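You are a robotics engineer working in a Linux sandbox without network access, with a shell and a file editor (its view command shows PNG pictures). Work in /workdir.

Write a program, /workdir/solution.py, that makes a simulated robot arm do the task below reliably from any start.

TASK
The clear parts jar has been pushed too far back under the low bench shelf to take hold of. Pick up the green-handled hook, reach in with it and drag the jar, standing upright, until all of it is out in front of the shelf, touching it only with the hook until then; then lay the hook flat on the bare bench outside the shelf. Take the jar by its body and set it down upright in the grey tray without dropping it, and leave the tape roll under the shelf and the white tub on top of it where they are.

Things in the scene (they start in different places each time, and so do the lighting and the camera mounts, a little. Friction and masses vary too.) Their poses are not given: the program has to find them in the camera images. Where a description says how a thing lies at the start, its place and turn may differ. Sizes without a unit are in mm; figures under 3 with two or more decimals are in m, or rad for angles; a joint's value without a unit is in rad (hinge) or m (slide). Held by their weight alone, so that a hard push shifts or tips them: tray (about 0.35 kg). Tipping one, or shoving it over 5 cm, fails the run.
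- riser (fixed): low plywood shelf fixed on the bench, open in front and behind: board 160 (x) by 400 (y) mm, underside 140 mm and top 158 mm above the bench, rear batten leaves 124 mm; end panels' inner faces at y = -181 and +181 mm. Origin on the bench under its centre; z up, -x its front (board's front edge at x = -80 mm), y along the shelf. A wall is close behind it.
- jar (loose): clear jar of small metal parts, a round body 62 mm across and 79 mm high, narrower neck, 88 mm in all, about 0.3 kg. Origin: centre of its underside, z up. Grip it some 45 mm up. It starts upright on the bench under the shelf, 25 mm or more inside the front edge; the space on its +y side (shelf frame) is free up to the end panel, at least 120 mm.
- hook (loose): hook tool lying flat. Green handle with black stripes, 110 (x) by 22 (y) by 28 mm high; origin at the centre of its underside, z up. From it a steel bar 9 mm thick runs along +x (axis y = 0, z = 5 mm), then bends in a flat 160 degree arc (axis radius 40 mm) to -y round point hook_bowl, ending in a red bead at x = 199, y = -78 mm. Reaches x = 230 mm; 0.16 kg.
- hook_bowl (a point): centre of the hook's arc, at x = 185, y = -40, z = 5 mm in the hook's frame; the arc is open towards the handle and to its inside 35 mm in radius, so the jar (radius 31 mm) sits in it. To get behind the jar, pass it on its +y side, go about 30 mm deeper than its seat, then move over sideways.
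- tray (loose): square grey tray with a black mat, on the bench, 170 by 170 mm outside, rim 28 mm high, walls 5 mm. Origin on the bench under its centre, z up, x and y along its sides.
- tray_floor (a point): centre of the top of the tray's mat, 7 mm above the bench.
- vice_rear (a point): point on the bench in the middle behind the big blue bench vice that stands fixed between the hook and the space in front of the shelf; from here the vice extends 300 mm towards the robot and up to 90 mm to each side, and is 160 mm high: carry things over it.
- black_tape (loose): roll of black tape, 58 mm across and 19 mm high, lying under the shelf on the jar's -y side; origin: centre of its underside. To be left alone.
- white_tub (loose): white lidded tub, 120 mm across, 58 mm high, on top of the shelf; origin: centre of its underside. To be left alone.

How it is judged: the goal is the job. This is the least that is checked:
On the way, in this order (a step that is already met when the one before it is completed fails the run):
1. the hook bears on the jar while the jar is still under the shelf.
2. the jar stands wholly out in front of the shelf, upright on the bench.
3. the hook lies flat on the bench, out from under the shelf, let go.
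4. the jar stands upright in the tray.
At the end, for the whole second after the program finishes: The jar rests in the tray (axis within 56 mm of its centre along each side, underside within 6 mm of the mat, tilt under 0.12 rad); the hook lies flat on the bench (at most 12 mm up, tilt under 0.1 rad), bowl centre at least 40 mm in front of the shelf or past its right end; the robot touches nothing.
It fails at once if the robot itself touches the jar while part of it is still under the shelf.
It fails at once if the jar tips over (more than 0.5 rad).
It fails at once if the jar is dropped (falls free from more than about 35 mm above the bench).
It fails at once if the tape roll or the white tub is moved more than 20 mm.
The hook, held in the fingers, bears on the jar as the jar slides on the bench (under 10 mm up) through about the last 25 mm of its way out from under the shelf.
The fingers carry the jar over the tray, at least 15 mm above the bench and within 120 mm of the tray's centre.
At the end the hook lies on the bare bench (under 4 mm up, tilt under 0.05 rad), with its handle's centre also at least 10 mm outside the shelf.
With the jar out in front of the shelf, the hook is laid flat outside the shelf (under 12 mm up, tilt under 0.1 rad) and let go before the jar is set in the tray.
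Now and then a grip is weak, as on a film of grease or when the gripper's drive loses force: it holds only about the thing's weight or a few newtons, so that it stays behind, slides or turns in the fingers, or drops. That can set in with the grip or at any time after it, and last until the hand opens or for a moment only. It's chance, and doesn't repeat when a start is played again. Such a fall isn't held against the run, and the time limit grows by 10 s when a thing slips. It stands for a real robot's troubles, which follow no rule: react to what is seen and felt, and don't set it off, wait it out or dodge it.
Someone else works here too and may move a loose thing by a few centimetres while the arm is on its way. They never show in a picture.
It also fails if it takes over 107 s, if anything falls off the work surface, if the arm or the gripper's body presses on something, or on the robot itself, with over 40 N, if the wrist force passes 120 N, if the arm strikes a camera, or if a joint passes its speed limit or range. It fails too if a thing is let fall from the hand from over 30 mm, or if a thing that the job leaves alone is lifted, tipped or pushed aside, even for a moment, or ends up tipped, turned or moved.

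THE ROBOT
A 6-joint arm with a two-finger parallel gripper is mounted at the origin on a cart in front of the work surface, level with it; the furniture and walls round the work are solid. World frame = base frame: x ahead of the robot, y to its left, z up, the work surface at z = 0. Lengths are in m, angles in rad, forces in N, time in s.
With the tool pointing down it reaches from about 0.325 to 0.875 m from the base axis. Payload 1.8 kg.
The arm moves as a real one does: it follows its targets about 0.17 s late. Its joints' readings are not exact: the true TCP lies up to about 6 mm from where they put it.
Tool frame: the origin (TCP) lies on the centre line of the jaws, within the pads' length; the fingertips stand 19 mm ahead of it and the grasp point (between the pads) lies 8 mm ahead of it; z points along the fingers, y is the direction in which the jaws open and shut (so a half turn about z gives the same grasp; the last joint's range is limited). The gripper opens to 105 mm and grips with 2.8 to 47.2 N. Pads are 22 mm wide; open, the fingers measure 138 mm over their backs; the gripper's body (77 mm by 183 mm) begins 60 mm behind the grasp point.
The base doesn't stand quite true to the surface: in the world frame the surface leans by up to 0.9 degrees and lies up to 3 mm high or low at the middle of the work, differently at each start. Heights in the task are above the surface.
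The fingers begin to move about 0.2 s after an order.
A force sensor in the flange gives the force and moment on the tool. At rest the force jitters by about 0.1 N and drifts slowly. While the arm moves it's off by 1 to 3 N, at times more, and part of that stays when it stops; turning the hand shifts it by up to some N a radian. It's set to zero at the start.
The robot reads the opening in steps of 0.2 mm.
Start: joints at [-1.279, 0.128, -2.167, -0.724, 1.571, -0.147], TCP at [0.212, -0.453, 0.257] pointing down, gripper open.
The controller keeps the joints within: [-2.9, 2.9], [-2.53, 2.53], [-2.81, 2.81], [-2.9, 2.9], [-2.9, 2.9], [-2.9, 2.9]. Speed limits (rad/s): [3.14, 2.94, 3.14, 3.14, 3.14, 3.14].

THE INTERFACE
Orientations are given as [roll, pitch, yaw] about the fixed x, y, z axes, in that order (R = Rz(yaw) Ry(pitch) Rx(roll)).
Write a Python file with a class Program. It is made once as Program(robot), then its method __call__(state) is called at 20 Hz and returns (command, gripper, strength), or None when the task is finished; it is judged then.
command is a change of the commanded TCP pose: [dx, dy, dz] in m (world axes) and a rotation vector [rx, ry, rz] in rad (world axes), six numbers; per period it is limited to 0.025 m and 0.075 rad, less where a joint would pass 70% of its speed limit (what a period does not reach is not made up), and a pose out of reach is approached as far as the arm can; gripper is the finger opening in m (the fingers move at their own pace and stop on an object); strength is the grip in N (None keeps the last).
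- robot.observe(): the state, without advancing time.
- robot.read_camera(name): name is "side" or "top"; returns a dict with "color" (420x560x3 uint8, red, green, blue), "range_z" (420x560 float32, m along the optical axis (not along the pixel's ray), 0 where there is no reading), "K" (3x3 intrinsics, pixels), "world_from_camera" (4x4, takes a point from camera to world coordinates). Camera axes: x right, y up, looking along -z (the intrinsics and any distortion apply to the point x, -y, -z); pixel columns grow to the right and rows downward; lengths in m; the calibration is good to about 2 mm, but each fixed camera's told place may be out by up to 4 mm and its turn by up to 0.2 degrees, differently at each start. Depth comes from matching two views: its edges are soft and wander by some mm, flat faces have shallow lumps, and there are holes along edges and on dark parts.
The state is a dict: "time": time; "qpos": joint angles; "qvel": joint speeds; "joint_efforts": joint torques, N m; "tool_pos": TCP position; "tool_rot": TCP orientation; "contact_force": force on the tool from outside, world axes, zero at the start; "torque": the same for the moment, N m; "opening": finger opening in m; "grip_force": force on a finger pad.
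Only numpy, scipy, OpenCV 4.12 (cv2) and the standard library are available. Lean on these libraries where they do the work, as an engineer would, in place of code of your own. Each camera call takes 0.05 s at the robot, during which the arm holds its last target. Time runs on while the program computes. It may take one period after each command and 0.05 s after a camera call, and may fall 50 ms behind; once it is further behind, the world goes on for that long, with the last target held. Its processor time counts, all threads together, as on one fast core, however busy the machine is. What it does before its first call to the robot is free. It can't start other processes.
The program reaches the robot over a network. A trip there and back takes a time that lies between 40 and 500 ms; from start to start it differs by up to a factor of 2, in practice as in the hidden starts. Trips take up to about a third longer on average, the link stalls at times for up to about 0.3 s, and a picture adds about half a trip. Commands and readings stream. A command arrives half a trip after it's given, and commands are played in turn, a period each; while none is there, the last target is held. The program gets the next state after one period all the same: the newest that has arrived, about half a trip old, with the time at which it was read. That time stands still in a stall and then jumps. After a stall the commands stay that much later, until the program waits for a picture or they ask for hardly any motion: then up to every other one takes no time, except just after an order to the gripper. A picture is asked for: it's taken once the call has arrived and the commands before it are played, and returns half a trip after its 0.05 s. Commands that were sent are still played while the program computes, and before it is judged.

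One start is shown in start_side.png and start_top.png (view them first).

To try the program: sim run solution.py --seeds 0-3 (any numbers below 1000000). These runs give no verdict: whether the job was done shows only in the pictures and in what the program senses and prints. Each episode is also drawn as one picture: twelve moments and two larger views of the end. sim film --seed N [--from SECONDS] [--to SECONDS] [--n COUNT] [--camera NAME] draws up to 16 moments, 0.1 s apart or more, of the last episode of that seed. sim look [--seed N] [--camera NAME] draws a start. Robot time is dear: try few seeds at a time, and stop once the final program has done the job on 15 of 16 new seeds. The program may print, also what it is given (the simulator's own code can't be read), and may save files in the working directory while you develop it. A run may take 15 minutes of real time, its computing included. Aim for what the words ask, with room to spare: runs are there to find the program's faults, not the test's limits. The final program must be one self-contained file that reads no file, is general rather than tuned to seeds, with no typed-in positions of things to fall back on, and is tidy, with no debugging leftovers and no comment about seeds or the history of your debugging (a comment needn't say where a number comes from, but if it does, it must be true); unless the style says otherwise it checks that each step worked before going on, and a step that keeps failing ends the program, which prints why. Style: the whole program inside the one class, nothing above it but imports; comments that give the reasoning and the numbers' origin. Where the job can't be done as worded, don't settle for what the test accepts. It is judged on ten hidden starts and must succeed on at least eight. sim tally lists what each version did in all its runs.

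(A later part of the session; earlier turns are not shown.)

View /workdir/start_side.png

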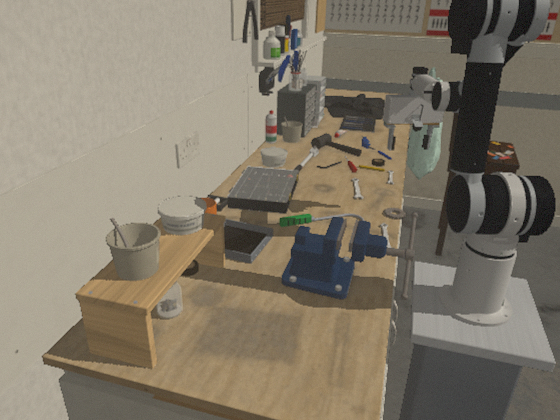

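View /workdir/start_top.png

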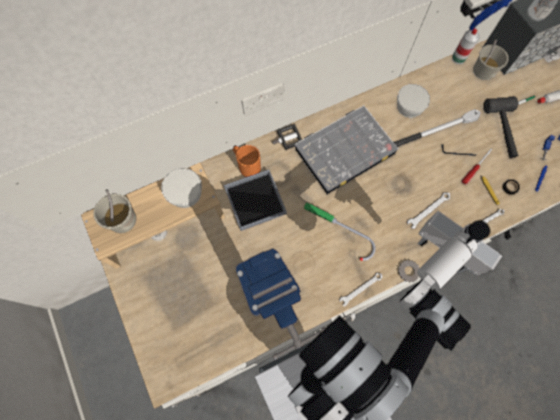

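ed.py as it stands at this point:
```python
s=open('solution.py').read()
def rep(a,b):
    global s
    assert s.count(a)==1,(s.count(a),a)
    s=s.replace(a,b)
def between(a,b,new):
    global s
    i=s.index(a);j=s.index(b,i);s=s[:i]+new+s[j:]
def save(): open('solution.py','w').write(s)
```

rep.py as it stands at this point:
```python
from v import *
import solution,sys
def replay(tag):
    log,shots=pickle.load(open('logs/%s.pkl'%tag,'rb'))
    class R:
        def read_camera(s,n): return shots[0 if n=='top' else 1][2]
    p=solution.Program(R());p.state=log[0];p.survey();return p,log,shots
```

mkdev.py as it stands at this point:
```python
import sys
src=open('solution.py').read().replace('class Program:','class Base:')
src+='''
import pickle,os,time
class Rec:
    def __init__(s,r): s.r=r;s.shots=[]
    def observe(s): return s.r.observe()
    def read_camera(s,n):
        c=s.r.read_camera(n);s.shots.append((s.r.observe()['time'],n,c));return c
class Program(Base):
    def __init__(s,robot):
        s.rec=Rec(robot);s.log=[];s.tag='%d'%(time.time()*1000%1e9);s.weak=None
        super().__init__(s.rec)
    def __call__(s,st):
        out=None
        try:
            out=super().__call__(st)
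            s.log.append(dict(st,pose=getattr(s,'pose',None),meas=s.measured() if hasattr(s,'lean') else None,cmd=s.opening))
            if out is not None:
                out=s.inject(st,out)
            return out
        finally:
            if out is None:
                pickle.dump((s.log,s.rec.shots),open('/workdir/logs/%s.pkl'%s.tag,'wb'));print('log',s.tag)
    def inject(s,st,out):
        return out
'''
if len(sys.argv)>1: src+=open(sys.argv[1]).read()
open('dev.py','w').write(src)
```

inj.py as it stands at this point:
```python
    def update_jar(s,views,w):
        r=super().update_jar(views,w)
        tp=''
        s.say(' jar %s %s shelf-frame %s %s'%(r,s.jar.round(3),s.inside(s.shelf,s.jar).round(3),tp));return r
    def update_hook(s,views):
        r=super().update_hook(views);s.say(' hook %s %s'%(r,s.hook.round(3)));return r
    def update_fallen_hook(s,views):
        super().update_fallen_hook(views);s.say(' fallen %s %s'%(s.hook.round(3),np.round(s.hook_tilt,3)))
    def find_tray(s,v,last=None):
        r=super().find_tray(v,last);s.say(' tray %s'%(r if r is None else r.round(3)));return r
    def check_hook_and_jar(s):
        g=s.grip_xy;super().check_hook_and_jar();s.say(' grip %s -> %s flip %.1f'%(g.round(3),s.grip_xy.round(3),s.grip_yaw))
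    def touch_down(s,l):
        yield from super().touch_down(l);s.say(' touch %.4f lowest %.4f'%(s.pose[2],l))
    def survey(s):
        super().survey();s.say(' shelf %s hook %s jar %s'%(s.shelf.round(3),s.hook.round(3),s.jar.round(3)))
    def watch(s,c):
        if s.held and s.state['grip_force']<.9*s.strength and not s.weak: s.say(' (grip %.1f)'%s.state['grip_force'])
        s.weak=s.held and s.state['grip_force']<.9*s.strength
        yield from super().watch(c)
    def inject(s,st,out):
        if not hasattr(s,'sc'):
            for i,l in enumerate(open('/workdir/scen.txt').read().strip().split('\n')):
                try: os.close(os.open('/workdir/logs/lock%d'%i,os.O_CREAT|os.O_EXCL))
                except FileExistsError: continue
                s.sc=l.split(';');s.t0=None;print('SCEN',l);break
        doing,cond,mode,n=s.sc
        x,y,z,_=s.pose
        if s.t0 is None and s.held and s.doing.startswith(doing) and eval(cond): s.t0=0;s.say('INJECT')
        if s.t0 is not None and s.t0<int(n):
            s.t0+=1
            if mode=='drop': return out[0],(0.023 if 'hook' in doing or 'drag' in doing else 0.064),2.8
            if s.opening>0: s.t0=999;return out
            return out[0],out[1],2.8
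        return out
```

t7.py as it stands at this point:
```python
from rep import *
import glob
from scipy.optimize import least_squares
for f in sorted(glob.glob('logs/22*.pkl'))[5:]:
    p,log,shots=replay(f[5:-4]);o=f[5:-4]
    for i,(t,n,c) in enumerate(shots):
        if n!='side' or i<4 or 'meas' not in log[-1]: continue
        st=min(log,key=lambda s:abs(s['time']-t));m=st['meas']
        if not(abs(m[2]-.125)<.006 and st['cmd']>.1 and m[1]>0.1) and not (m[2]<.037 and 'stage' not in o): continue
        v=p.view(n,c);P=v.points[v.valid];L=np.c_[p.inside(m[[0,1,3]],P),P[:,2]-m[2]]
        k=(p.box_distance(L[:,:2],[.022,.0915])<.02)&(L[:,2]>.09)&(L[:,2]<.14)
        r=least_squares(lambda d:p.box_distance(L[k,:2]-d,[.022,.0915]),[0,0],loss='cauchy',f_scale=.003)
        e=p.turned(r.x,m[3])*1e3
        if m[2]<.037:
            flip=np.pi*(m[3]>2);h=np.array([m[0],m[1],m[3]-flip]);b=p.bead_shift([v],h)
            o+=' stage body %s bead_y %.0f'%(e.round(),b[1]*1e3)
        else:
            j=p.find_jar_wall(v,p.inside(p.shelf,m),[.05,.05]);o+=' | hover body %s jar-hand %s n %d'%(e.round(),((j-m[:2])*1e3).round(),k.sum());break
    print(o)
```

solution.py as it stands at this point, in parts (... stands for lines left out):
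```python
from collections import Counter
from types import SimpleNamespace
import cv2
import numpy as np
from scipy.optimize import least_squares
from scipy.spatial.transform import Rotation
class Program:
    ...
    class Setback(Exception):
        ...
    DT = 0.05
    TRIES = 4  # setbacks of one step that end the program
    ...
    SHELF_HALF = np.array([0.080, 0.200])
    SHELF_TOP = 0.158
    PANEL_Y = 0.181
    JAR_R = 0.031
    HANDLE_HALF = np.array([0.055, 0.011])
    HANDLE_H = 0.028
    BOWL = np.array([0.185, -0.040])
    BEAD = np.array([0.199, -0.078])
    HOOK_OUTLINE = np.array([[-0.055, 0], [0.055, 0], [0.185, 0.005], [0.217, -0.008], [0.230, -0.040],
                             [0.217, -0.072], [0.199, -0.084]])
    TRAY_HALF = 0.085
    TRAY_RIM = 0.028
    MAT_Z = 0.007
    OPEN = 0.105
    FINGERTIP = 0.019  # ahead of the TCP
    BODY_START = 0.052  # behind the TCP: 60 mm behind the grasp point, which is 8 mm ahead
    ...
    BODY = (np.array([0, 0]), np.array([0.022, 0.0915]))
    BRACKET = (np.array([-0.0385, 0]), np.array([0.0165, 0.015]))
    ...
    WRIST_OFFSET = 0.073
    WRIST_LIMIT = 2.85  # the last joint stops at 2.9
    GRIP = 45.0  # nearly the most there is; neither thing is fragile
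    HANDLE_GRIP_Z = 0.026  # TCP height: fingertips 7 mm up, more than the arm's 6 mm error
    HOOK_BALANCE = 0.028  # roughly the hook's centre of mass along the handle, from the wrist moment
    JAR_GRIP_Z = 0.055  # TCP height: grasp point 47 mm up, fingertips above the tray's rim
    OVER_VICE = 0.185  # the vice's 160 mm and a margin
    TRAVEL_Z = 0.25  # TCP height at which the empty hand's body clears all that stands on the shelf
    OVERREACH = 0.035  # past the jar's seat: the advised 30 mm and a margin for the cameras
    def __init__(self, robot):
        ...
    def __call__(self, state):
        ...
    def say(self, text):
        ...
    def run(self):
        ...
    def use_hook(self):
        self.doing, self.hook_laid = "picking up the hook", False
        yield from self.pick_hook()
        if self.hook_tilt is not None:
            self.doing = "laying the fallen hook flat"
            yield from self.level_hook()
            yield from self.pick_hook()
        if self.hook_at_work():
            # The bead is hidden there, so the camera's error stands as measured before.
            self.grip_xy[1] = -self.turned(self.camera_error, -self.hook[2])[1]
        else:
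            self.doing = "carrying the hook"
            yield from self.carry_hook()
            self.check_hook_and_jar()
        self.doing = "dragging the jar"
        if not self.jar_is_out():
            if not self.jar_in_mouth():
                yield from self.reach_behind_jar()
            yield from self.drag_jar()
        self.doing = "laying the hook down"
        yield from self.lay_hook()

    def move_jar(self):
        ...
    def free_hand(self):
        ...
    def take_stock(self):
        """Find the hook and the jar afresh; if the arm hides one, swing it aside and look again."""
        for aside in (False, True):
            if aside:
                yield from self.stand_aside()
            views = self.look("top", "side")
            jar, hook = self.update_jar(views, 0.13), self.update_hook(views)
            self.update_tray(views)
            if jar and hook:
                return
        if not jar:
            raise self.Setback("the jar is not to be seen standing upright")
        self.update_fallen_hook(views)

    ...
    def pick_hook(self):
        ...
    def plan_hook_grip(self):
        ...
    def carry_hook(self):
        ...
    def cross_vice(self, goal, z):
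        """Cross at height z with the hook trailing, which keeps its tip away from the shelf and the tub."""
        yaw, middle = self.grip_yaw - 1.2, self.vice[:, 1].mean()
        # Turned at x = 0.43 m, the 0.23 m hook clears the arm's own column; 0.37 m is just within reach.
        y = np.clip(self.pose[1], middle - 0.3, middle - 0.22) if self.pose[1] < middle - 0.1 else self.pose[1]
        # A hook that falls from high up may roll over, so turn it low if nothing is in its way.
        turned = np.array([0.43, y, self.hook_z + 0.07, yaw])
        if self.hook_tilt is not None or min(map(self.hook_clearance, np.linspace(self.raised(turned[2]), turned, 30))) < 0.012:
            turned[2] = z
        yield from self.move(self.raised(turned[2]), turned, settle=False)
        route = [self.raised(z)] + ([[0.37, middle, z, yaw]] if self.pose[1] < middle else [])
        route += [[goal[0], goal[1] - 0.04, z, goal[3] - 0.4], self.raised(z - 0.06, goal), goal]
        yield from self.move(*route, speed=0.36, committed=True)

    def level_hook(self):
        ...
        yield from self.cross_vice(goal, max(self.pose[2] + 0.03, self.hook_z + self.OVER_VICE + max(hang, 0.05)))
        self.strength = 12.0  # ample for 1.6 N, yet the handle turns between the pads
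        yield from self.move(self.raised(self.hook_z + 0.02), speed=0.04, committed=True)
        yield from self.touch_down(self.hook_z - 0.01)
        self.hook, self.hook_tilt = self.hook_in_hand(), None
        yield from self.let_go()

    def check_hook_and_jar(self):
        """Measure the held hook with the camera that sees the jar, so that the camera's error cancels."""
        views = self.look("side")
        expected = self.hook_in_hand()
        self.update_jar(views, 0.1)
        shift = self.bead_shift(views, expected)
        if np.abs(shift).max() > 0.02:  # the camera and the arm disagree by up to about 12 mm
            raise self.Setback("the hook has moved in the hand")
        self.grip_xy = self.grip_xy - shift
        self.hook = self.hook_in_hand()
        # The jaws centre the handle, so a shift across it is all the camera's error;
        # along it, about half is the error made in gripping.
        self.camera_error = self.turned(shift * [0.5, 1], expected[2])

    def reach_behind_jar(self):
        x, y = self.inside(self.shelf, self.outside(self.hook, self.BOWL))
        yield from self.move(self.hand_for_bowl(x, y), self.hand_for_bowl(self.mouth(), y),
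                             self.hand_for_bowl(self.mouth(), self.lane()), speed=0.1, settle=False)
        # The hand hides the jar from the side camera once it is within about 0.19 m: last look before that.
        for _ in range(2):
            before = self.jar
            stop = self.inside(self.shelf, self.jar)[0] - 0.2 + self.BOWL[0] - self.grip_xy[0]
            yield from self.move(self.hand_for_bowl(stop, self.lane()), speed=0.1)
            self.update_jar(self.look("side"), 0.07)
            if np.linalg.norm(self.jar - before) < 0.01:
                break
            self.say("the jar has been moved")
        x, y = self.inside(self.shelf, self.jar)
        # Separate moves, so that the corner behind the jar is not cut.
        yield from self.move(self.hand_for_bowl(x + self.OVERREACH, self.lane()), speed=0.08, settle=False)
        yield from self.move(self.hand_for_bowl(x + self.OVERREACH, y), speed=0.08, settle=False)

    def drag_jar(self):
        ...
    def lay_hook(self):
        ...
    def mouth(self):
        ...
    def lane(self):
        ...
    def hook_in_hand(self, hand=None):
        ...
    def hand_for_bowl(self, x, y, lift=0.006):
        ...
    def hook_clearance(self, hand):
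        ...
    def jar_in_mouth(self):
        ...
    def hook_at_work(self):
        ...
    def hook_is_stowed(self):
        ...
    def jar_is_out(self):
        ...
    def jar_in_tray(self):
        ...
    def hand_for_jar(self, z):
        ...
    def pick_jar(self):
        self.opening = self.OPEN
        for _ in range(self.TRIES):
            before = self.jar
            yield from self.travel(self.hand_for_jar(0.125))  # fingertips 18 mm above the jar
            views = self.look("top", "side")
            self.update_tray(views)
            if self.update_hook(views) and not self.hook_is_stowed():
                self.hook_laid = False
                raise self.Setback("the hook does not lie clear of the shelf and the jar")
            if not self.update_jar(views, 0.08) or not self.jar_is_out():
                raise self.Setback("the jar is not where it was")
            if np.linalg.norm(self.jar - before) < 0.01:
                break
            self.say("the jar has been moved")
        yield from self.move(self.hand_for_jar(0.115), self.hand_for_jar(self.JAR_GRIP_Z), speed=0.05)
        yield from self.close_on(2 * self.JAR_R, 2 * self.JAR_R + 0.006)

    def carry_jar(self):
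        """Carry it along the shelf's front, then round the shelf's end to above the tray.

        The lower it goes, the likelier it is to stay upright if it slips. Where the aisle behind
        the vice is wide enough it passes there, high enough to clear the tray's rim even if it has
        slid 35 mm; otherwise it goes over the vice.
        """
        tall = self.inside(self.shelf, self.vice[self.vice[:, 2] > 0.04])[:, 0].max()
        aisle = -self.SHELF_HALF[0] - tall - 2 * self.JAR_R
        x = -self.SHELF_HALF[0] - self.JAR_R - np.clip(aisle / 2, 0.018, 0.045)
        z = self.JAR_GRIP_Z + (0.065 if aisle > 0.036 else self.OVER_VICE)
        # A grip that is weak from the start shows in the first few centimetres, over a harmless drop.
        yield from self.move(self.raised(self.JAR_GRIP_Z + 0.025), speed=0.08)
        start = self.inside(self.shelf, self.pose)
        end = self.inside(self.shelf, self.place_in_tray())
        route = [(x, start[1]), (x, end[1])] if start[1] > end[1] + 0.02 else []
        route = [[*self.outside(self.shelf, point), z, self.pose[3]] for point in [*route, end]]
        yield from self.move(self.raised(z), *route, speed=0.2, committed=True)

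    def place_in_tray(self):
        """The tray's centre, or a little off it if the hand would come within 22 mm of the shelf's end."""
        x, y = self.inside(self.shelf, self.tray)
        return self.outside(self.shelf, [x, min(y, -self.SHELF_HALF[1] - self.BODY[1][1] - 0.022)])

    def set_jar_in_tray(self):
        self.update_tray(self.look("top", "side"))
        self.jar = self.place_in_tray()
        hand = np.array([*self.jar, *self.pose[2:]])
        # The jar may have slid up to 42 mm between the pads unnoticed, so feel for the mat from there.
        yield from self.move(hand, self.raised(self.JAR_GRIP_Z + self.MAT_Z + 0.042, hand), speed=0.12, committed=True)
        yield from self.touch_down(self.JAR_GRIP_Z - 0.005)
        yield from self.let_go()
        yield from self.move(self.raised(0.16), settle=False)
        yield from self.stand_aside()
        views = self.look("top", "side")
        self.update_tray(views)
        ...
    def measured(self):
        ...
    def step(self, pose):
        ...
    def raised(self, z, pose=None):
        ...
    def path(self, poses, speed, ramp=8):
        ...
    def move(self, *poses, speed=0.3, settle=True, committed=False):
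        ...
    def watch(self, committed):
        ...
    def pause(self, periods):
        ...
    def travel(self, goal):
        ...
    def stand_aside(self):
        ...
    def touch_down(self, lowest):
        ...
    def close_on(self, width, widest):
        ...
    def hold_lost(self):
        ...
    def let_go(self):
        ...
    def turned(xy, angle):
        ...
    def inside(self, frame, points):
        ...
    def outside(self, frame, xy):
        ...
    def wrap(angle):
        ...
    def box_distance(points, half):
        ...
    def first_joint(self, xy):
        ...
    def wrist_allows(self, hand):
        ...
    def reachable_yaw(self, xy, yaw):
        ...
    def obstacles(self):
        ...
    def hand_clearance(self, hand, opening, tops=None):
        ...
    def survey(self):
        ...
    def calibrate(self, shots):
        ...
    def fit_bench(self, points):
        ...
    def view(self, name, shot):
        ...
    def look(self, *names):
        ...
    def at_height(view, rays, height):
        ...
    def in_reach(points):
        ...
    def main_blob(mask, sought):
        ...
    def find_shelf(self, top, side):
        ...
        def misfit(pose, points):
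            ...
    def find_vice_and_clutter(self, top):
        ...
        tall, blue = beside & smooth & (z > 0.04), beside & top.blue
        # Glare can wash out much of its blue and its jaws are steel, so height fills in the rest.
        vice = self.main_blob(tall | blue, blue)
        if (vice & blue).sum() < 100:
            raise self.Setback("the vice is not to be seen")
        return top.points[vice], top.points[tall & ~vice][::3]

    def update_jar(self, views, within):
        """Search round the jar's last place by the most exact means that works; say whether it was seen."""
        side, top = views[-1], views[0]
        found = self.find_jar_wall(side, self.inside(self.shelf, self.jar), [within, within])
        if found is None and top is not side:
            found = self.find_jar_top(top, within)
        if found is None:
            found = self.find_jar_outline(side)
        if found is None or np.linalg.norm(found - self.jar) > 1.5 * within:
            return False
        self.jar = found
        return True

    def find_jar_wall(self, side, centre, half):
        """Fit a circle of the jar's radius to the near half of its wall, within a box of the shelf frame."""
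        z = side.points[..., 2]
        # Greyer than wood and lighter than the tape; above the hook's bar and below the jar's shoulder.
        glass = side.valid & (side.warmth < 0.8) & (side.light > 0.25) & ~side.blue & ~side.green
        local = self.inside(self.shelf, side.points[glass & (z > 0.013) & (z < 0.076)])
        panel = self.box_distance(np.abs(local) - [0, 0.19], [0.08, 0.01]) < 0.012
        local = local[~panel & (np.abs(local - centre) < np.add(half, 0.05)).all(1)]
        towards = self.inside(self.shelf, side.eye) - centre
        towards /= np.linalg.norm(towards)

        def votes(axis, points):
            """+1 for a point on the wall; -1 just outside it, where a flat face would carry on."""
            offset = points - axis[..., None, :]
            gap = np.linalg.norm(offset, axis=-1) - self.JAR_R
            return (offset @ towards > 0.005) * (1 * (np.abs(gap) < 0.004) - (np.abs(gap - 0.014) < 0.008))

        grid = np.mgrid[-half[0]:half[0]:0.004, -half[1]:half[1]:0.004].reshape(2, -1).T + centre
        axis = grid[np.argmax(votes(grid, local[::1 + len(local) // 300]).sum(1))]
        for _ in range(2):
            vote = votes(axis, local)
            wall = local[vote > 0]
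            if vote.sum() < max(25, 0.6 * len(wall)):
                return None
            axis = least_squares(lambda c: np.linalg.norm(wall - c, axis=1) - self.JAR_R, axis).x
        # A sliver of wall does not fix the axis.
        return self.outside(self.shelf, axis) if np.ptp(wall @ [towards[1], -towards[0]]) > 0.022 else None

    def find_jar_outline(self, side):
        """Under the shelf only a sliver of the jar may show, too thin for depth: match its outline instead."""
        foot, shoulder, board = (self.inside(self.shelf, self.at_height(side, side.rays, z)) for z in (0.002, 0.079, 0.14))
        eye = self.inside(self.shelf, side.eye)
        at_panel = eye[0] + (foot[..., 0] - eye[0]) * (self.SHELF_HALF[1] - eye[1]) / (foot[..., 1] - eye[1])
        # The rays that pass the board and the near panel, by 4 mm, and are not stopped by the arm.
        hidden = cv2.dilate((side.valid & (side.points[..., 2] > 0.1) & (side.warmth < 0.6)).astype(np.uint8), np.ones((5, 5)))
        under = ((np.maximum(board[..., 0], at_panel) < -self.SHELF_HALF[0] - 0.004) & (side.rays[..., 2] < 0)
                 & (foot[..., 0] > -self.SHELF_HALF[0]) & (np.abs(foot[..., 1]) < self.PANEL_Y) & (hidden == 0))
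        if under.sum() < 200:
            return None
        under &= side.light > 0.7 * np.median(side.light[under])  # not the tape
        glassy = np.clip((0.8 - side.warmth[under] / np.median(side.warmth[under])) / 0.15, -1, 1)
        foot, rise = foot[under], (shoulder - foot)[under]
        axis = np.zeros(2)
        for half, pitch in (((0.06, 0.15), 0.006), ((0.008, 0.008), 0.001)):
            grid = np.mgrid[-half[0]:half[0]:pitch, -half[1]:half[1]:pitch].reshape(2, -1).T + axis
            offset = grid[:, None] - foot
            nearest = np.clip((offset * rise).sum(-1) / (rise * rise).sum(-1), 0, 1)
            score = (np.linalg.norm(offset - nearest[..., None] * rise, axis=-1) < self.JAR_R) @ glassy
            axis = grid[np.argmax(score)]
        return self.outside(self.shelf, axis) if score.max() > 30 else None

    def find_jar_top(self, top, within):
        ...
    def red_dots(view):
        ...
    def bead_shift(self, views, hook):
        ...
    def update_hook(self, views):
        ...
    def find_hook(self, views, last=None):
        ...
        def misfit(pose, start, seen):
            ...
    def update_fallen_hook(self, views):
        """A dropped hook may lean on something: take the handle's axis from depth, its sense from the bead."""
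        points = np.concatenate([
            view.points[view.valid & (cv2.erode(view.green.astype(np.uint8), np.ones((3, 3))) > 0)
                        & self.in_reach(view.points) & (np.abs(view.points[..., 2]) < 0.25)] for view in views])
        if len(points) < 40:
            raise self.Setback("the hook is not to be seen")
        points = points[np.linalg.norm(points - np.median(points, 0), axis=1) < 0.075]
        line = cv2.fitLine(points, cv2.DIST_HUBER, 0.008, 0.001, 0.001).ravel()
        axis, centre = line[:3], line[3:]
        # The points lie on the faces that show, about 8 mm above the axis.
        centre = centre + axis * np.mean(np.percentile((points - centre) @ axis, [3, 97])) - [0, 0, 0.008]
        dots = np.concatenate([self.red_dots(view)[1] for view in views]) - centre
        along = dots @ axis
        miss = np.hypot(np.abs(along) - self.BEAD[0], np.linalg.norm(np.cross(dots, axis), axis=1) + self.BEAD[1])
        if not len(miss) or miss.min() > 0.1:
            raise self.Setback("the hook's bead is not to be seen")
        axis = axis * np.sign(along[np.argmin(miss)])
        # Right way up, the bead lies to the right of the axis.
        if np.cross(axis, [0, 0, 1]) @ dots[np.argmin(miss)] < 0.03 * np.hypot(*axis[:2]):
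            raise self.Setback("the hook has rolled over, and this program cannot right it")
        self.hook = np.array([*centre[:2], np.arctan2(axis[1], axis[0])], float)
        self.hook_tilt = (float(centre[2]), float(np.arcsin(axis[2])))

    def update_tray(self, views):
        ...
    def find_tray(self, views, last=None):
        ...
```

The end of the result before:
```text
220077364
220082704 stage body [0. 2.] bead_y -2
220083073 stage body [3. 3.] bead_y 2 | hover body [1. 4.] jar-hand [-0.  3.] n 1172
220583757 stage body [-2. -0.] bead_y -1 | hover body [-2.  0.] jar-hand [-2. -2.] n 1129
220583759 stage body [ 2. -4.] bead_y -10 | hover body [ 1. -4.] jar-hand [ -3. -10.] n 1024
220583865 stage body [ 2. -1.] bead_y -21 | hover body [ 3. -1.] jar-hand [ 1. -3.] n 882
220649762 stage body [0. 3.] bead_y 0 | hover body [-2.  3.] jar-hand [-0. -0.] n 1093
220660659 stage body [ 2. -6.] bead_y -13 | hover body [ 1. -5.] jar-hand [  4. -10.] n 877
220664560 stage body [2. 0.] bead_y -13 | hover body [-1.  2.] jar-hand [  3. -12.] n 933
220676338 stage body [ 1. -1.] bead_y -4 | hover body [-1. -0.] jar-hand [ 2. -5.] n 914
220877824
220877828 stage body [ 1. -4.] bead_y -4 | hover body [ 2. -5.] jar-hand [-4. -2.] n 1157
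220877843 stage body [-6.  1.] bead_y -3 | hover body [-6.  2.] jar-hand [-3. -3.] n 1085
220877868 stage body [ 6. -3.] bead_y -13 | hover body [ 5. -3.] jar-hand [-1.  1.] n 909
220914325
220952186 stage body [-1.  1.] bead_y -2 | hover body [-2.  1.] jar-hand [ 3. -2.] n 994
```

```bash
cd /workdir; python3 - <<'E'
from ed import *
between('''    def check_hook_and_jar''','''    def reach_behind_jar''','''    def check_hook_and_jar(self):
        """Measure the held hook with the camera that sees the jar, so that the camera's error cancels."""
        views = self.look("side")
        self.update_jar(views, 0.1)
        self.update_camera_error(views[-1])
        shift = self.bead_shift(views, self.hook_in_hand())
        # Along the handle a shift is harmless once known; across it, a large one means the tip hangs or rears.
        if np.any(np.abs(shift) > [0.03, 0.02]):
            raise self.Setback("the hook has moved in the hand")
        self.grip_xy = self.grip_xy - shift
        self.hook = self.hook_in_hand()

''')
rep('''            # The bead is hidden there, so the camera's error stands as measured before.
''','''            # The bead may be hidden there, so allow for the camera's error as last measured.
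''')
rep('''            self.update_tray(views)
            if self.update_hook(views) and not''','''            self.update_tray(views)
            self.update_camera_error(views[-1])
            if self.update_hook(views) and not''')
rep('''    def update_jar(self, views''','''    def update_camera_error(self, side):
        """Fit the hand's body, above its bracket, to the side view and compare with the arm's own reading."""
        hand, points = self.measured(), side.points[side.valid]
        local = self.inside(hand[[0, 1, 3]], points[np.abs(points[:, 2] - hand[2] - 0.115) < 0.025])
        local = local[self.box_distance(local, self.BODY[1]) < 0.02]
        if len(local) > 300:
            fit = least_squares(lambda shift: self.box_distance(local - shift, self.BODY[1]), [0, 0],
                                loss="cauchy", f_scale=0.003, bounds=(-0.015, 0.015))
            self.camera_error = self.turned(fit.x, hand[3])

    def update_jar(self, views''')
between('''    def carry_jar''','''    def place_in_tray''','''    def carry_jar(self):
        """Carry it along the shelf's front, then round the shelf's end to above the tray.

        A jar that slips from a height may tip, so it goes as low as the vice allows: through the
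        aisle behind the vice if that is wide enough, otherwise over it.
        """
        rear = self.inside(self.shelf, self.vice)[:, 0].max()
        # Midway in the aisle, but at least 18 mm from the shelf, under which it must not be touched.
        x = -self.SHELF_HALF[0] - np.clip((-self.SHELF_HALF[0] - rear) / 2, self.JAR_R + 0.018, 0.085)
        start, end = self.inside(self.shelf, self.pose), self.inside(self.shelf, self.place_in_tray())
        corners = [start, (x, start[1] - 0.02), (x, end[1]), end] if start[1] > end[1] + 0.04 else [start, end]
        way = self.outside(self.shelf, np.concatenate([np.linspace(a, b, 25) for a, b in zip(corners, corners[1:])]))
        way = np.c_[way, np.zeros(len(way)), np.full(len(way), self.pose[3])]
        at_tray = max(np.argmax(self.box_distance(self.inside(self.tray, way), self.TRAY_HALF) < self.JAR_R + 0.025), 1)

        def clears_vice(hand):
            beside = np.linalg.norm(self.vice[:, :2] - hand[:2], axis=1) - self.JAR_R
            above = hand[2] - self.JAR_GRIP_Z - self.vice[:, 2]
            return min(np.maximum(beside, above).min(), self.hand_clearance(hand, 2 * self.JAR_R, self.vice)) > 0.014

        lift = next((lift for lift in np.arange(0.02, self.OVER_VICE, 0.02)
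                     if all(clears_vice(self.raised(self.JAR_GRIP_Z + lift, hand)) for hand in way)), self.OVER_VICE)
        way[:, 2] = self.JAR_GRIP_Z + lift
        # A grip that is weak from the start shows in the first few centimetres, over a harmless drop.
        yield from self.move(self.raised(self.JAR_GRIP_Z + 0.02), speed=0.08)
        yield from self.move(*way[:at_tray], speed=0.15, committed=lift > 0.05)
        # High enough to clear the tray's rim even if it has slid 30 mm between the pads.
        way[:, 2] = self.JAR_GRIP_Z + max(lift, self.TRAY_RIM + 0.035)
        yield from self.move(*way[at_tray - 1:], speed=0.15, committed=True)

''')
rep('''        # A sliver of wall does not fix the axis.
        return self.outside(self.shelf, axis) if np.ptp(wall @ [towards[1], -towards[0]]) > 0.022 else None
''','''        if np.ptp(wall @ [towards[1], -towards[0]]) < 0.022:
            return None  # a sliver of wall does not fix the axis
        in_the_open = self.box_distance(axis, self.SHELF_HALF) > self.JAR_R
        if in_the_open and np.sum(heights[vote > 0] > 0.069) < 8:
            return None  # lying on its side it reaches only 62 mm
        return self.outside(self.shelf, axis)
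''')
rep('''        local = self.inside(self.shelf, side.points[glass & (z > 0.013) & (z < 0.076)])
        panel = self.box_distance(np.abs(local) - [0, 0.19], [0.08, 0.01]) < 0.012
        local = local[~panel & (np.abs(local - centre) < np.add(half, 0.05)).all(1)]
''','''        points = side.points[glass & (z > 0.013) & (z < 0.079)]
        local = self.inside(self.shelf, points)
        panel = self.box_distance(np.abs(local) - [0, 0.19], [0.08, 0.01]) < 0.012
        keep = ~panel & (np.abs(local - centre) < np.add(half, 0.05)).all(1)
        local, heights = local[keep], points[keep, 2]
''')
rep('''"the hook's bead is not to be seen")''','''"the hook's bead is not to be seen beside its handle")''')
save()
E
python3 - <<'E'
from rep import *
import glob
for f in sorted(glob.glob('logs/22*.pkl'))[5:]:
    p,log,shots=replay(f[5:-4]);o=f[5:-4]
    for i,(t,n,c) in enumerate(shots):
        if n=='side' and t>24:
            st=min(log,key=lambda s:abs(s['time']-t));m=st['meas']
            j=p.find_jar_wall(p.view(n,c),[-.14,-.15],[.16,.3]);o+=' %d:%s'%(t,None if j is None else j.round(2))
    print(o)
E
cat > scen.txt <<'E'
carrying the jar;y<0.08;drop;8
carrying the jar;y<s.tray[1]+0.11;drop;8
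carrying the hook;z>0.09 and s.pose[3]<1.15;drop;8
carrying the hook;z>0.09 and s.pose[3]<0.9;drop;8
E
rm -f logs/lock*; python3 mkdev.py inj.py; sim run dev.py --seeds 3,26,111,128 | grep -v " tray \["
```

```text
220077364
220082704 25:None 29:None
220083073 24:[0.7  0.27] 28:[0.7  0.27] 30:[0.7  0.27] 38:[0.7  0.27] 40:[0.7  0.27] 47:[0.54 0.24] 56:[0.54 0.24] 64:None 75:[ 0.66 -0.08]
220583757 30:[0.58 0.21] 39:[0.58 0.21] 47:None 58:[ 0.61 -0.18]
220583759 26:[0.5 0.2] 34:[0.5 0.2] 43:None 55:[ 0.62 -0.19]
220583865 30:None 33:[0.7  0.25] 40:[0.54 0.24] 48:[0.54 0.24] 56:None 67:[ 0.62 -0.07]
220649762 27:[0.59 0.21] 35:[0.58 0.21] 43:None 54:[ 0.67 -0.17]
220660659 30:[0.46 0.2 ] 39:[0.46 0.2 ] 48:None 61:None
220664560 25:None 32:[0.49 0.2 ] 42:[0.49 0.2 ] 50:None 61:[ 0.58 -0.19]
220676338 27:[0.56 0.21] 36:[0.56 0.2 ] 44:None 55:[ 0.6  -0.17]
220877824
220877828 27:[0.58 0.23] 36:None 47:[ 0.57 -0.03] 49:[ 0.57 -0.03] 56:None 67:[ 0.6  -0.19]
220877843 29:[0.62 0.19] 31:[0.62 0.19] 37:[0.51 0.21] 46:[0.51 0.21] 55:None 67:[ 0.62 -0.15]
220877868 26:[0.73 0.15] 32:[0.74 0.14] 39:[0.57 0.2 ] 47:[0.57 0.2 ] 56:None 58:None 64:None 65:None 70:None 72:None 77:None 79:None
220914325
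220952186 27:[0.54 0.22] 36:[0.54 0.22] 45:None 57:[ 0.65 -0.07]
seed 3: ran (17.28 s, 0.6 s of it while the program computed)
  peaks (forces smoothed over 0.04 s; joint_speed as a share of its limit): {'wrist_N': 5.58, 'joint_speed': 0.42}; upsets: ['hook was moved 25 mm at 1.5 s']
  printed:
    [  0.0 s]  shelf [0.661 0.154 0.006] hook [ 0.413 -0.373  1.582] jar [0.64 0.14]
    SCEN carrying the hook;z>0.09 and s.pose[3]<1.15;drop;8
    [  4.2 s]  hook True [ 0.4   -0.352  1.582]
    [  5.6 s]  hook True [ 0.4   -0.352  1.582]
    [  9.9 s] INJECT
    [ 10.2 s]  (grip 2.8)
    [ 11.2 s] carrying the hook: the grip has gone weak
    [ 13.4 s]  jar True [0.639 0.141] shelf-frame [-0.023 -0.013] 
    [ 13.4 s]  hook False [ 0.396 -0.349  1.362]
    [ 15.8 s]  jar True [0.64  0.141] shelf-frame [-0.021 -0.013] 
    [ 15.8 s]  hook False [ 0.396 -0.349  1.362]
    [ 15.8 s] giving up: the hook has rolled over, and this program cannot right it
    log 221175693
seed 26: ran (66.61 s, 0.9 s of it while the program computed)
  peaks (forces smoothed over 0.04 s; joint_speed as a share of its limit): {'wrist_N': 19.79, 'joint_speed': 0.48}
  printed:
    [  0.0 s]  shelf [0.696 0.246 0.039] hook [ 0.537 -0.291 -2.319] jar [0.696 0.243]
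    SCEN carrying the hook;z>0.09 and s.pose[3]<0.9;drop;8
    [  3.7 s]  hook True [ 0.539 -0.293 -2.316]
    [  7.6 s] INJECT
    [  7.8 s]  (grip 2.7)
    [  8.6 s] carrying the hook: the grip has gone weak
    [ 11.2 s]  jar True [0.696 0.241] shelf-frame [-0.    -0.005] 
    [ 11.2 s]  hook True [ 0.52  -0.278 -2.099]
    [ 13.2 s]  hook True [ 0.52  -0.279 -2.103]
    [ 25.1 s]  touch 0.0299 lowest 0.0140
    [ 25.4 s]  jar True [0.696 0.243] shelf-frame [-0.    -0.003] 
    [ 25.4 s]  grip [0.021 0.   ] -> [0.02  0.004] flip 0.0
    [ 28.1 s]  jar True [0.696 0.245] shelf-frame [-0.    -0.001] 
    [ 35.3 s]  jar True [0.531 0.24 ] shelf-frame [-0.165  0.   ] 
    [ 40.4 s]  touch 0.0300 lowest 0.0199
    [ 44.0 s]  hook True [0.331 0.377 0.019]
    [ 44.0 s]  jar True [0.53 0.24] shelf-frame [-0.166  0.   ] 
    [ 60.4 s]  touch 0.0643 lowest 0.0500
    [ 65.0 s]  jar True [ 0.641 -0.091] shelf-frame [-0.068 -0.334] 
    [ 65.0 s] done: the jar stands in the tray and the hook lies on the bench
    log 221175491
seed 111: ran (55.26 s, 1.89 s of it while the program computed)
  peaks (forces smoothed over 0.04 s; joint_speed as a share of its limit): {'wrist_N': 29.56, 'joint_speed': 0.61}
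  printed:
    [  0.0 s]  shelf [0.629 0.151 0.014] hook [ 0.497 -0.403  2.018] jar [0.635 0.107]
    SCEN carrying the jar;y<s.tray[1]+0.11;drop;8
    [  5.2 s]  hook True [ 0.502 -0.403  2.043]
    [ 18.9 s]  touch 0.0319 lowest 0.0140
    [ 19.2 s]  jar True [0.633 0.106] shelf-frame [ 0.004 -0.045] 
    [ 19.2 s]  grip [0.013 0.   ] -> [0.001 0.013] flip 0.0
    [ 22.5 s]  jar True [0.633 0.105] shelf-frame [ 0.004 -0.046] 
    [ 30.3 s]  jar True [0.463 0.205] shelf-frame [-0.165  0.056] 
    [ 35.4 s]  touch 0.0312 lowest 0.0219
    [ 39.1 s]  hook True [ 0.265  0.352 -0.007]
    [ 39.1 s]  jar True [0.462 0.205] shelf-frame [-0.166  0.056] 
    [ 46.5 s] INJECT
    [ 46.9 s]  (grip 2.8)
    [ 48.3 s] carrying the jar: it has slipped out of the fingers
    [ 50.2 s]  jar False [ 0.504 -0.153] shelf-frame [-0.129 -0.303] 
    [ 50.2 s]  hook True [ 0.266  0.352 -0.008]
    [ 53.4 s]  jar False [ 0.504 -0.153] shelf-frame [-0.129 -0.303] 
    [ 53.4 s]  hook True [ 0.266  0.352 -0.006]
    [ 53.4 s] giving up: the jar is not to be seen standing upright
    log 221175305
seed 128: ran (97.29 s, 1.32 s of it while the program computed)
  peaks (forces smoothed over 0.04 s; joint_speed as a share of its limit): {'wrist_N': 25.58, 'joint_speed': 0.45}
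  printed:
    [  0.0 s]  shelf [0.728 0.183 0.063] hook [ 0.347 -0.413  1.322] jar [0.711 0.167]
    SCEN carrying the jar;y<0.08;drop;8
    [  4.5 s]  hook True [ 0.351 -0.417  1.336]
    [  9.1 s]  (grip 13.3)
    [ 10.1 s] carrying the hook: the grip has gone weak
    [ 16.6 s]  touch 0.0340 lowest 0.0160
    [ 19.2 s]  jar True [0.708 0.165] shelf-frame [-0.021 -0.017] 
    [ 19.2 s]  hook True [ 0.353 -0.42   1.341]
    [ 21.0 s]  hook True [ 0.351 -0.419  1.326]
    [ 23.9 s]  (grip 6.8)
    [ 24.6 s] carrying the hook: the grip has gone weak
    [ 27.0 s]  touch 0.0160 lowest 0.0160
    [ 29.7 s]  jar True [0.711 0.164] shelf-frame [-0.018 -0.018] 
    [ 29.7 s]  hook True [ 0.357 -0.422  1.351]
    [ 31.8 s]  hook True [ 0.357 -0.422  1.35 ]
    [ 45.2 s]  touch 0.0296 lowest 0.0140
    [ 45.6 s]  jar True [0.711 0.165] shelf-frame [-0.019 -0.017] 
    [ 45.6 s]  grip [0.027 0.   ] -> [0.017 0.005] flip 0.0
    [ 48.2 s]  jar True [0.709 0.164] shelf-frame [-0.021 -0.018] 
    [ 55.3 s]  jar True [0.565 0.206] shelf-frame [-0.161  0.033] 
    [ 60.8 s]  touch 0.0294 lowest 0.0196
    [ 64.2 s]  hook True [0.354 0.336 0.062]
    [ 64.2 s]  jar True [0.561 0.205] shelf-frame [-0.165  0.032] 
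    [ 69.3 s] INJECT
    [ 69.5 s]  (grip 2.4)
    [ 70.3 s] carrying the jar: the grip has gone weak
    [ 71.8 s]  touch 0.0785 lowest 0.0450
    [ 74.3 s]  jar True [0.572 0.101] shelf-frame [-0.161 -0.072] 
    [ 74.3 s]  hook True [0.355 0.338 0.056]
    [ 76.0 s]  hook True [0.355 0.338 0.054]
    [ 76.0 s]  jar True [0.569 0.102] shelf-frame [-0.165 -0.071] 
    [ 91.1 s]  touch 0.0643 lowest 0.0500
    [ 95.8 s]  jar True [ 0.597 -0.176] shelf-frame [-0.153 -0.35 ] 
    [ 95.8 s] done: the jar stands in the tray and the hook lies on the bench
    log 221175309
seed 3 drawn, picture: /workdir/pics/film_76_3.png
seed 26 drawn, picture: /workdir/pics/film_76_26.png
seed 111 drawn, picture: /workdir/pics/film_76_111.png
seed 128 drawn, picture: /workdir/pics/film_76_128.png
4 run
```

```bash
cd /workdir; python3 - <<'E'
from ed import *
rep('''        points = side.points[glass & (z > 0.013) & (z < 0.079)]
        local = self.inside(self.shelf, points)
''','''        local = self.inside(self.shelf, side.points[glass & (z > 0.013) & (z < 0.079)])
''')
rep('''        keep = ~panel & (np.abs(local - centre) < np.add(half, 0.05)).all(1)
        local, heights = local[keep], points[keep, 2]
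''','''        local = local[~panel & (np.abs(local - centre) < np.add(half, 0.05)).all(1)]
''')
between('''        in_the_open = ''','''    def find_jar_outline''','''        axis_xy = self.outside(self.shelf, axis)
        if self.box_distance(axis, self.SHELF_HALF) > self.JAR_R:
            # In the open its top must show too: lying on its side it would reach only 62 mm.
            high = side.points[side.valid & (z > 0.069) & (z < 0.1)]
            if np.sum(np.linalg.norm(high[:, :2] - axis_xy, axis=1) < self.JAR_R + 0.004) < 15:
                return None
        return axis_xy

''')
save()
E
python3 - <<'E'
from rep import *
import glob
for f in sorted(glob.glob('logs/22*.pkl'))[5:]:
    p,log,shots=replay(f[5:-4]);o=f[5:-4]
    for i,(t,n,c) in enumerate(shots):
        if n=='side' and t>24:
            v=p.view(n,c);j=p.find_jar_wall(v,[-.14,-.15],[.16,.3])
            if j is not None and p.box_distance(p.inside(p.shelf,j),p.SHELF_HALF)>.031:
                z=v.points[...,2];h=v.points[v.valid&(z>.069)&(z<.1)];o+=' %d:%d'%(t,(np.linalg.norm(h[:,:2]-j,axis=1)<.035).sum())
            elif j is None: o+=' %d:None'%t
    print(o)
E
sim film --seed 3 --from 10.0 --to 11.6 --n 12; sim film --seed 111 --from 46.6 --to 48 --n 12
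```

```text
220077364
220082704 25:None 29:None
220083073 47:196 56:224 64:None 75:168
220583757 30:234 39:198 47:None 58:158
220583759 26:250 34:226 43:None 55:92
220583865 30:None 40:242 48:187 56:None 67:179
220649762 27:194 35:185 43:None 54:160
220660659 30:213 39:182 48:None 61:None
220664560 25:34 32:214 42:110 50:None 61:187
220676338 27:229 36:175 44:None 55:120
220877824
220877828 27:203 36:224 47:188 49:165 56:None 67:130
220877843 37:211 46:179 55:None 67:77
220877868 39:206 47:215 56:None 58:None 64:None 65:None 70:None 72:None 77:None 79:None
220914325
220952186 27:217 36:150 45:None 57:197
221175305 30:232 39:203 50:None 53:None
221175309 55:208 64:199 74:164 75:142 84:101 95:140
221175491 35:237 43:229 53:132 65:187
221175693
picture: /workdir/pics/part_1_3.png
picture: /workdir/pics/part_2_111.png
```

View /workdir/pics/part_1_3.png

View /workdir/pics/film_76_111.png

View /workdir/pics/film_76_3.png

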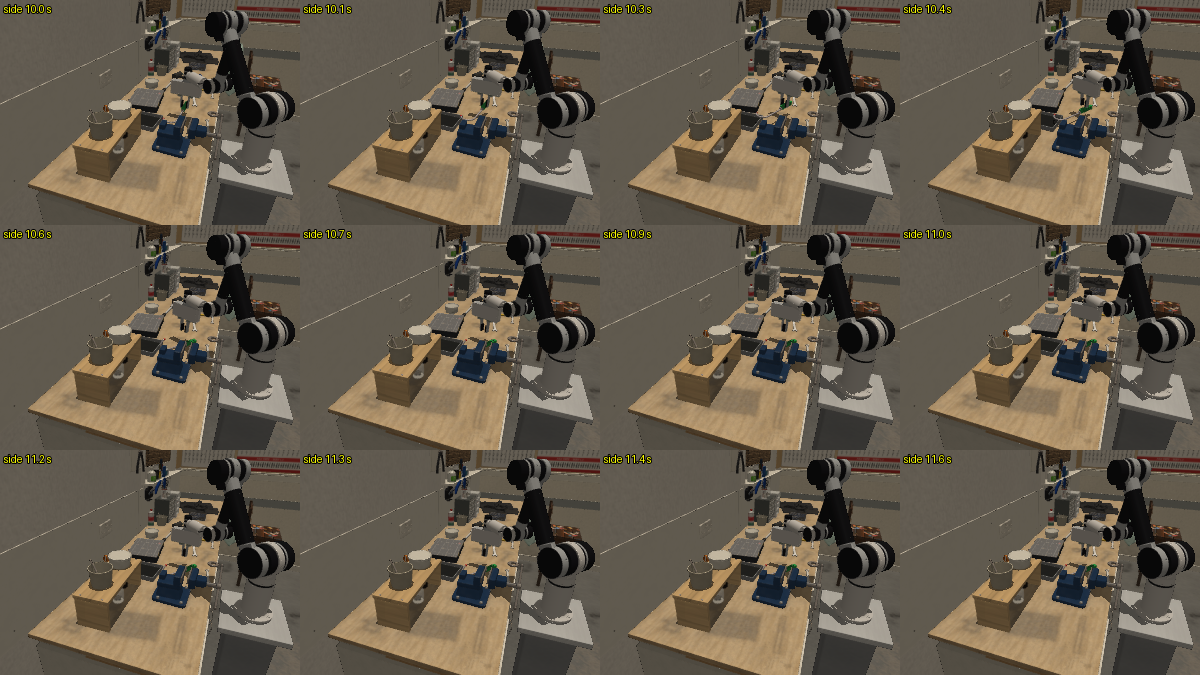

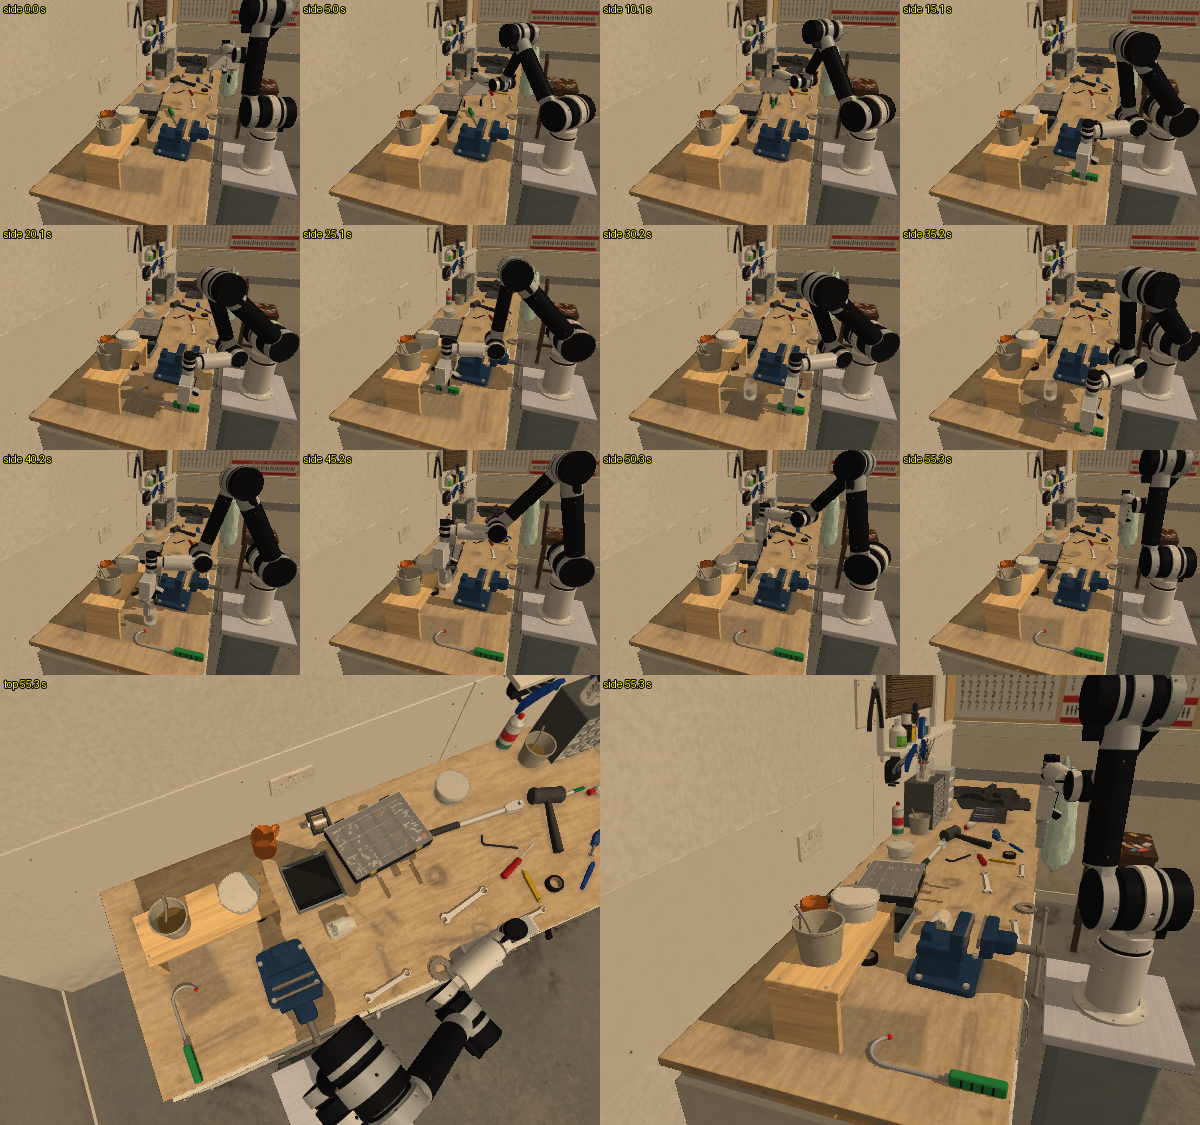

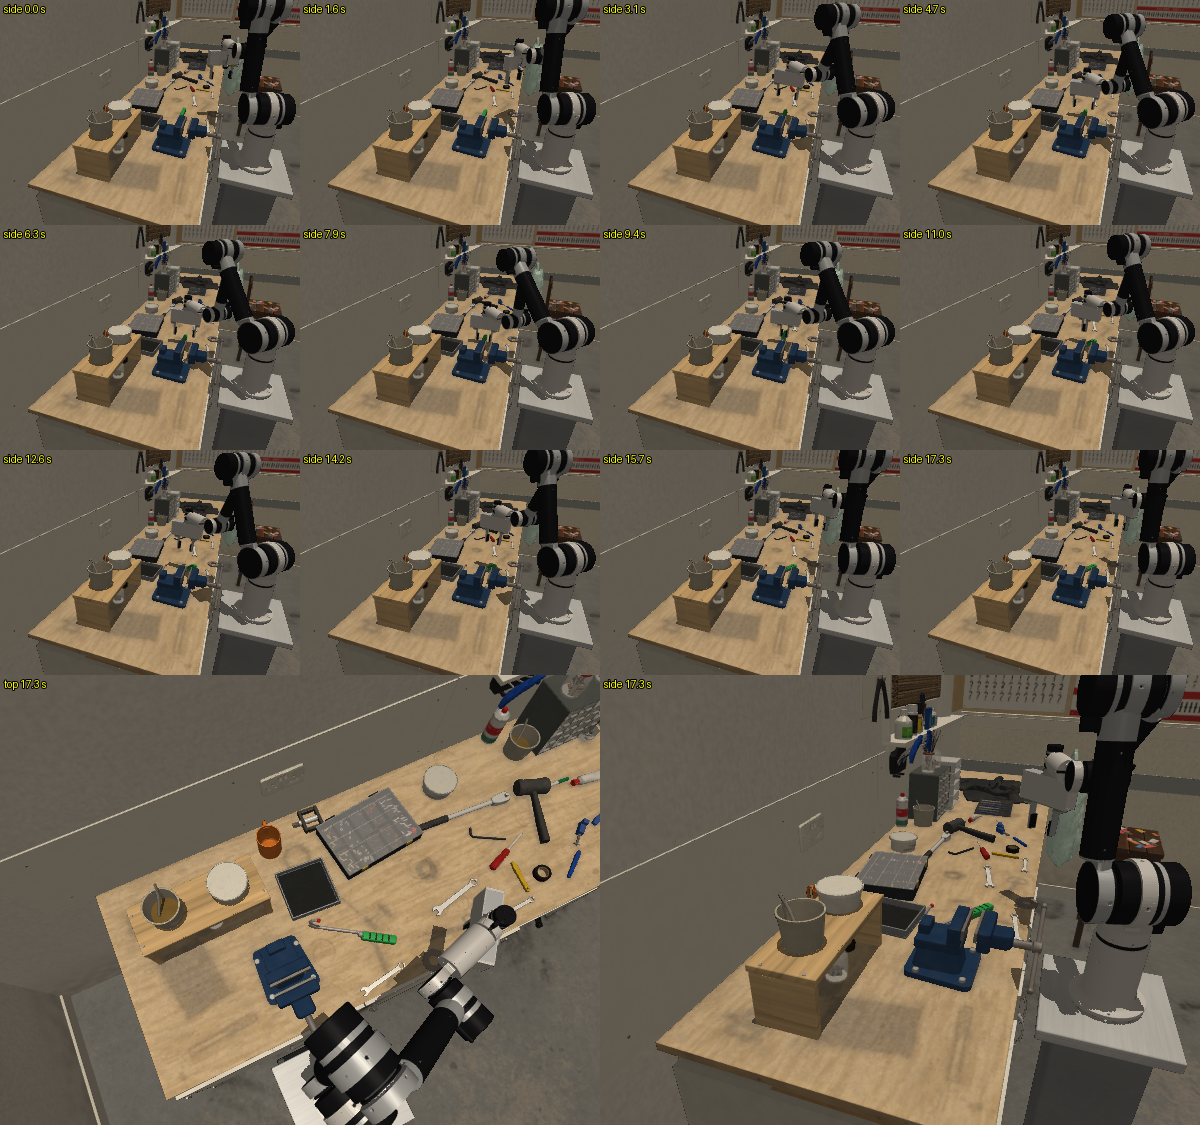

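```bash
cd /workdir; python3 - <<'E'
from ed import *
between('''        # A hook that falls from high up''','''        route = [self.raised(z)] +''','''        # A hook that falls more than a few centimetres may roll over, so turn it as low as there is room.
        turned = np.array([0.43, y, z, yaw])
        for low in self.hook_z + np.array([0.035, 0.045, 0.07] if self.hook_tilt is None else []):
            if min(map(self.hook_clearance, np.linspace(self.raised(low), self.raised(low, turned), 30))) > 0.012:
                turned[2] = low
                break
        yield from self.move(self.raised(turned[2]), turned, settle=False)
''')
save()
E
cat > scen.txt <<'E'
carrying the hook;z>0.058 and abs(s.inside(s.tray,s.outside(s.hook_in_hand(s.pose),s.BOWL))).max()<0.08;drop;8
carrying the hook;z>0.058 and abs(s.inside(s.tray,s.outside(s.hook_in_hand(s.pose),s.BOWL))).max()<0.08;drop;8
E
rm -f logs/lock*; python3 mkdev.py inj.py; sim run dev.py --seeds 3,128 | grep -v " tray \["
```

```text
seed 3: ran (82.43 s, 1.19 s of it while the program computed)
  peaks (forces smoothed over 0.04 s; joint_speed as a share of its limit): {'wrist_N': 20.11, 'joint_speed': 0.46}; upsets: ['hook was moved 25 mm at 1.5 s']
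  printed:
    [  0.0 s]  shelf [0.661 0.154 0.006] hook [ 0.413 -0.373  1.582] jar [0.64 0.14]
    SCEN carrying the hook;z>0.058 and abs(s.inside(s.tray,s.outside(s.hook_in_hand(s.pose),s.BOWL))).max()<0.08;drop;8
    [  4.3 s]  hook True [ 0.401 -0.352  1.585]
    [  5.6 s]  hook True [ 0.401 -0.352  1.584]
    [ 10.3 s] INJECT
    [ 10.5 s]  (grip 2.8)
    [ 11.5 s] carrying the hook: the grip has gone weak
    [ 13.8 s]  jar True [0.641 0.141] shelf-frame [-0.02  -0.013] 
    [ 13.8 s]  hook True [ 0.386 -0.343  0.749]
    [ 15.9 s]  hook False [ 0.386 -0.343  0.749]
    [ 28.3 s]  touch 0.0310 lowest 0.0140
    [ 28.6 s]  jar True [0.64  0.142] shelf-frame [-0.021 -0.012] 
    [ 28.6 s] carrying the hook: the hook has moved in the hand
    [ 30.5 s]  touch 0.0293 lowest 0.0160
    [ 33.0 s]  jar True [0.641 0.142] shelf-frame [-0.02  -0.012] 
    [ 33.0 s]  hook True [0.34  0.272 0.001]
    [ 34.8 s]  hook True [0.34  0.272 0.001]
    [ 41.9 s]  touch 0.0293 lowest 0.0140
    [ 42.1 s]  jar True [0.641 0.141] shelf-frame [-0.021 -0.013] 
    [ 42.1 s]  grip [0.027 0.   ] -> [0.027 0.004] flip 0.0
    [ 44.4 s]  jar True [0.641 0.142] shelf-frame [-0.021 -0.012] 
    [ 51.5 s]  jar True [0.496 0.202] shelf-frame [-0.166  0.049] 
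    [ 56.5 s]  touch 0.0294 lowest 0.0193
    [ 59.9 s]  hook True [0.299 0.341 0.026]
    [ 59.9 s]  jar True [0.495 0.202] shelf-frame [-0.166  0.049] 
    [ 76.7 s]  touch 0.0627 lowest 0.0500
    [ 80.9 s]  jar True [ 0.619 -0.189] shelf-frame [-0.044 -0.342] 
    [ 80.9 s] done: the jar stands in the tray and the hook lies on the bench
    log 221395569
seed 128: ran (58.81 s, 0.73 s of it while the program computed)
  peaks (forces smoothed over 0.04 s; joint_speed as a share of its limit): {'wrist_N': 26.06, 'joint_speed': 0.45}
  printed:
    [  0.0 s]  shelf [0.728 0.183 0.063] hook [ 0.347 -0.413  1.322] jar [0.711 0.167]
    SCEN carrying the hook;z>0.058 and abs(s.inside(s.tray,s.outside(s.hook_in_hand(s.pose),s.BOWL))).max()<0.08;drop;8
    [  4.5 s]  hook True [ 0.351 -0.417  1.336]
    [ 18.0 s]  touch 0.0294 lowest 0.0140
    [ 18.4 s]  jar True [0.711 0.163] shelf-frame [-0.019 -0.019] 
    [ 18.4 s]  grip [0.027 0.   ] -> [0.019 0.005] flip 0.0
    [ 20.9 s]  jar True [0.71  0.165] shelf-frame [-0.02  -0.016] 
    [ 28.0 s]  jar True [0.563 0.204] shelf-frame [-0.164  0.032] 
    [ 33.0 s]  touch 0.0292 lowest 0.0194
    [ 36.7 s]  hook True [0.355 0.335 0.057]
    [ 36.7 s]  jar True [0.563 0.204] shelf-frame [-0.164  0.032] 
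    [ 52.7 s]  touch 0.0646 lowest 0.0500
    [ 57.3 s]  jar True [ 0.597 -0.176] shelf-frame [-0.154 -0.35 ] 
    [ 57.3 s] done: the jar stands in the tray and the hook lies on the bench
    log 221395569
seed 3 drawn, picture: /workdir/pics/film_78_3.png
seed 128 drawn, picture: /workdir/pics/film_78_128.png
2 run
```

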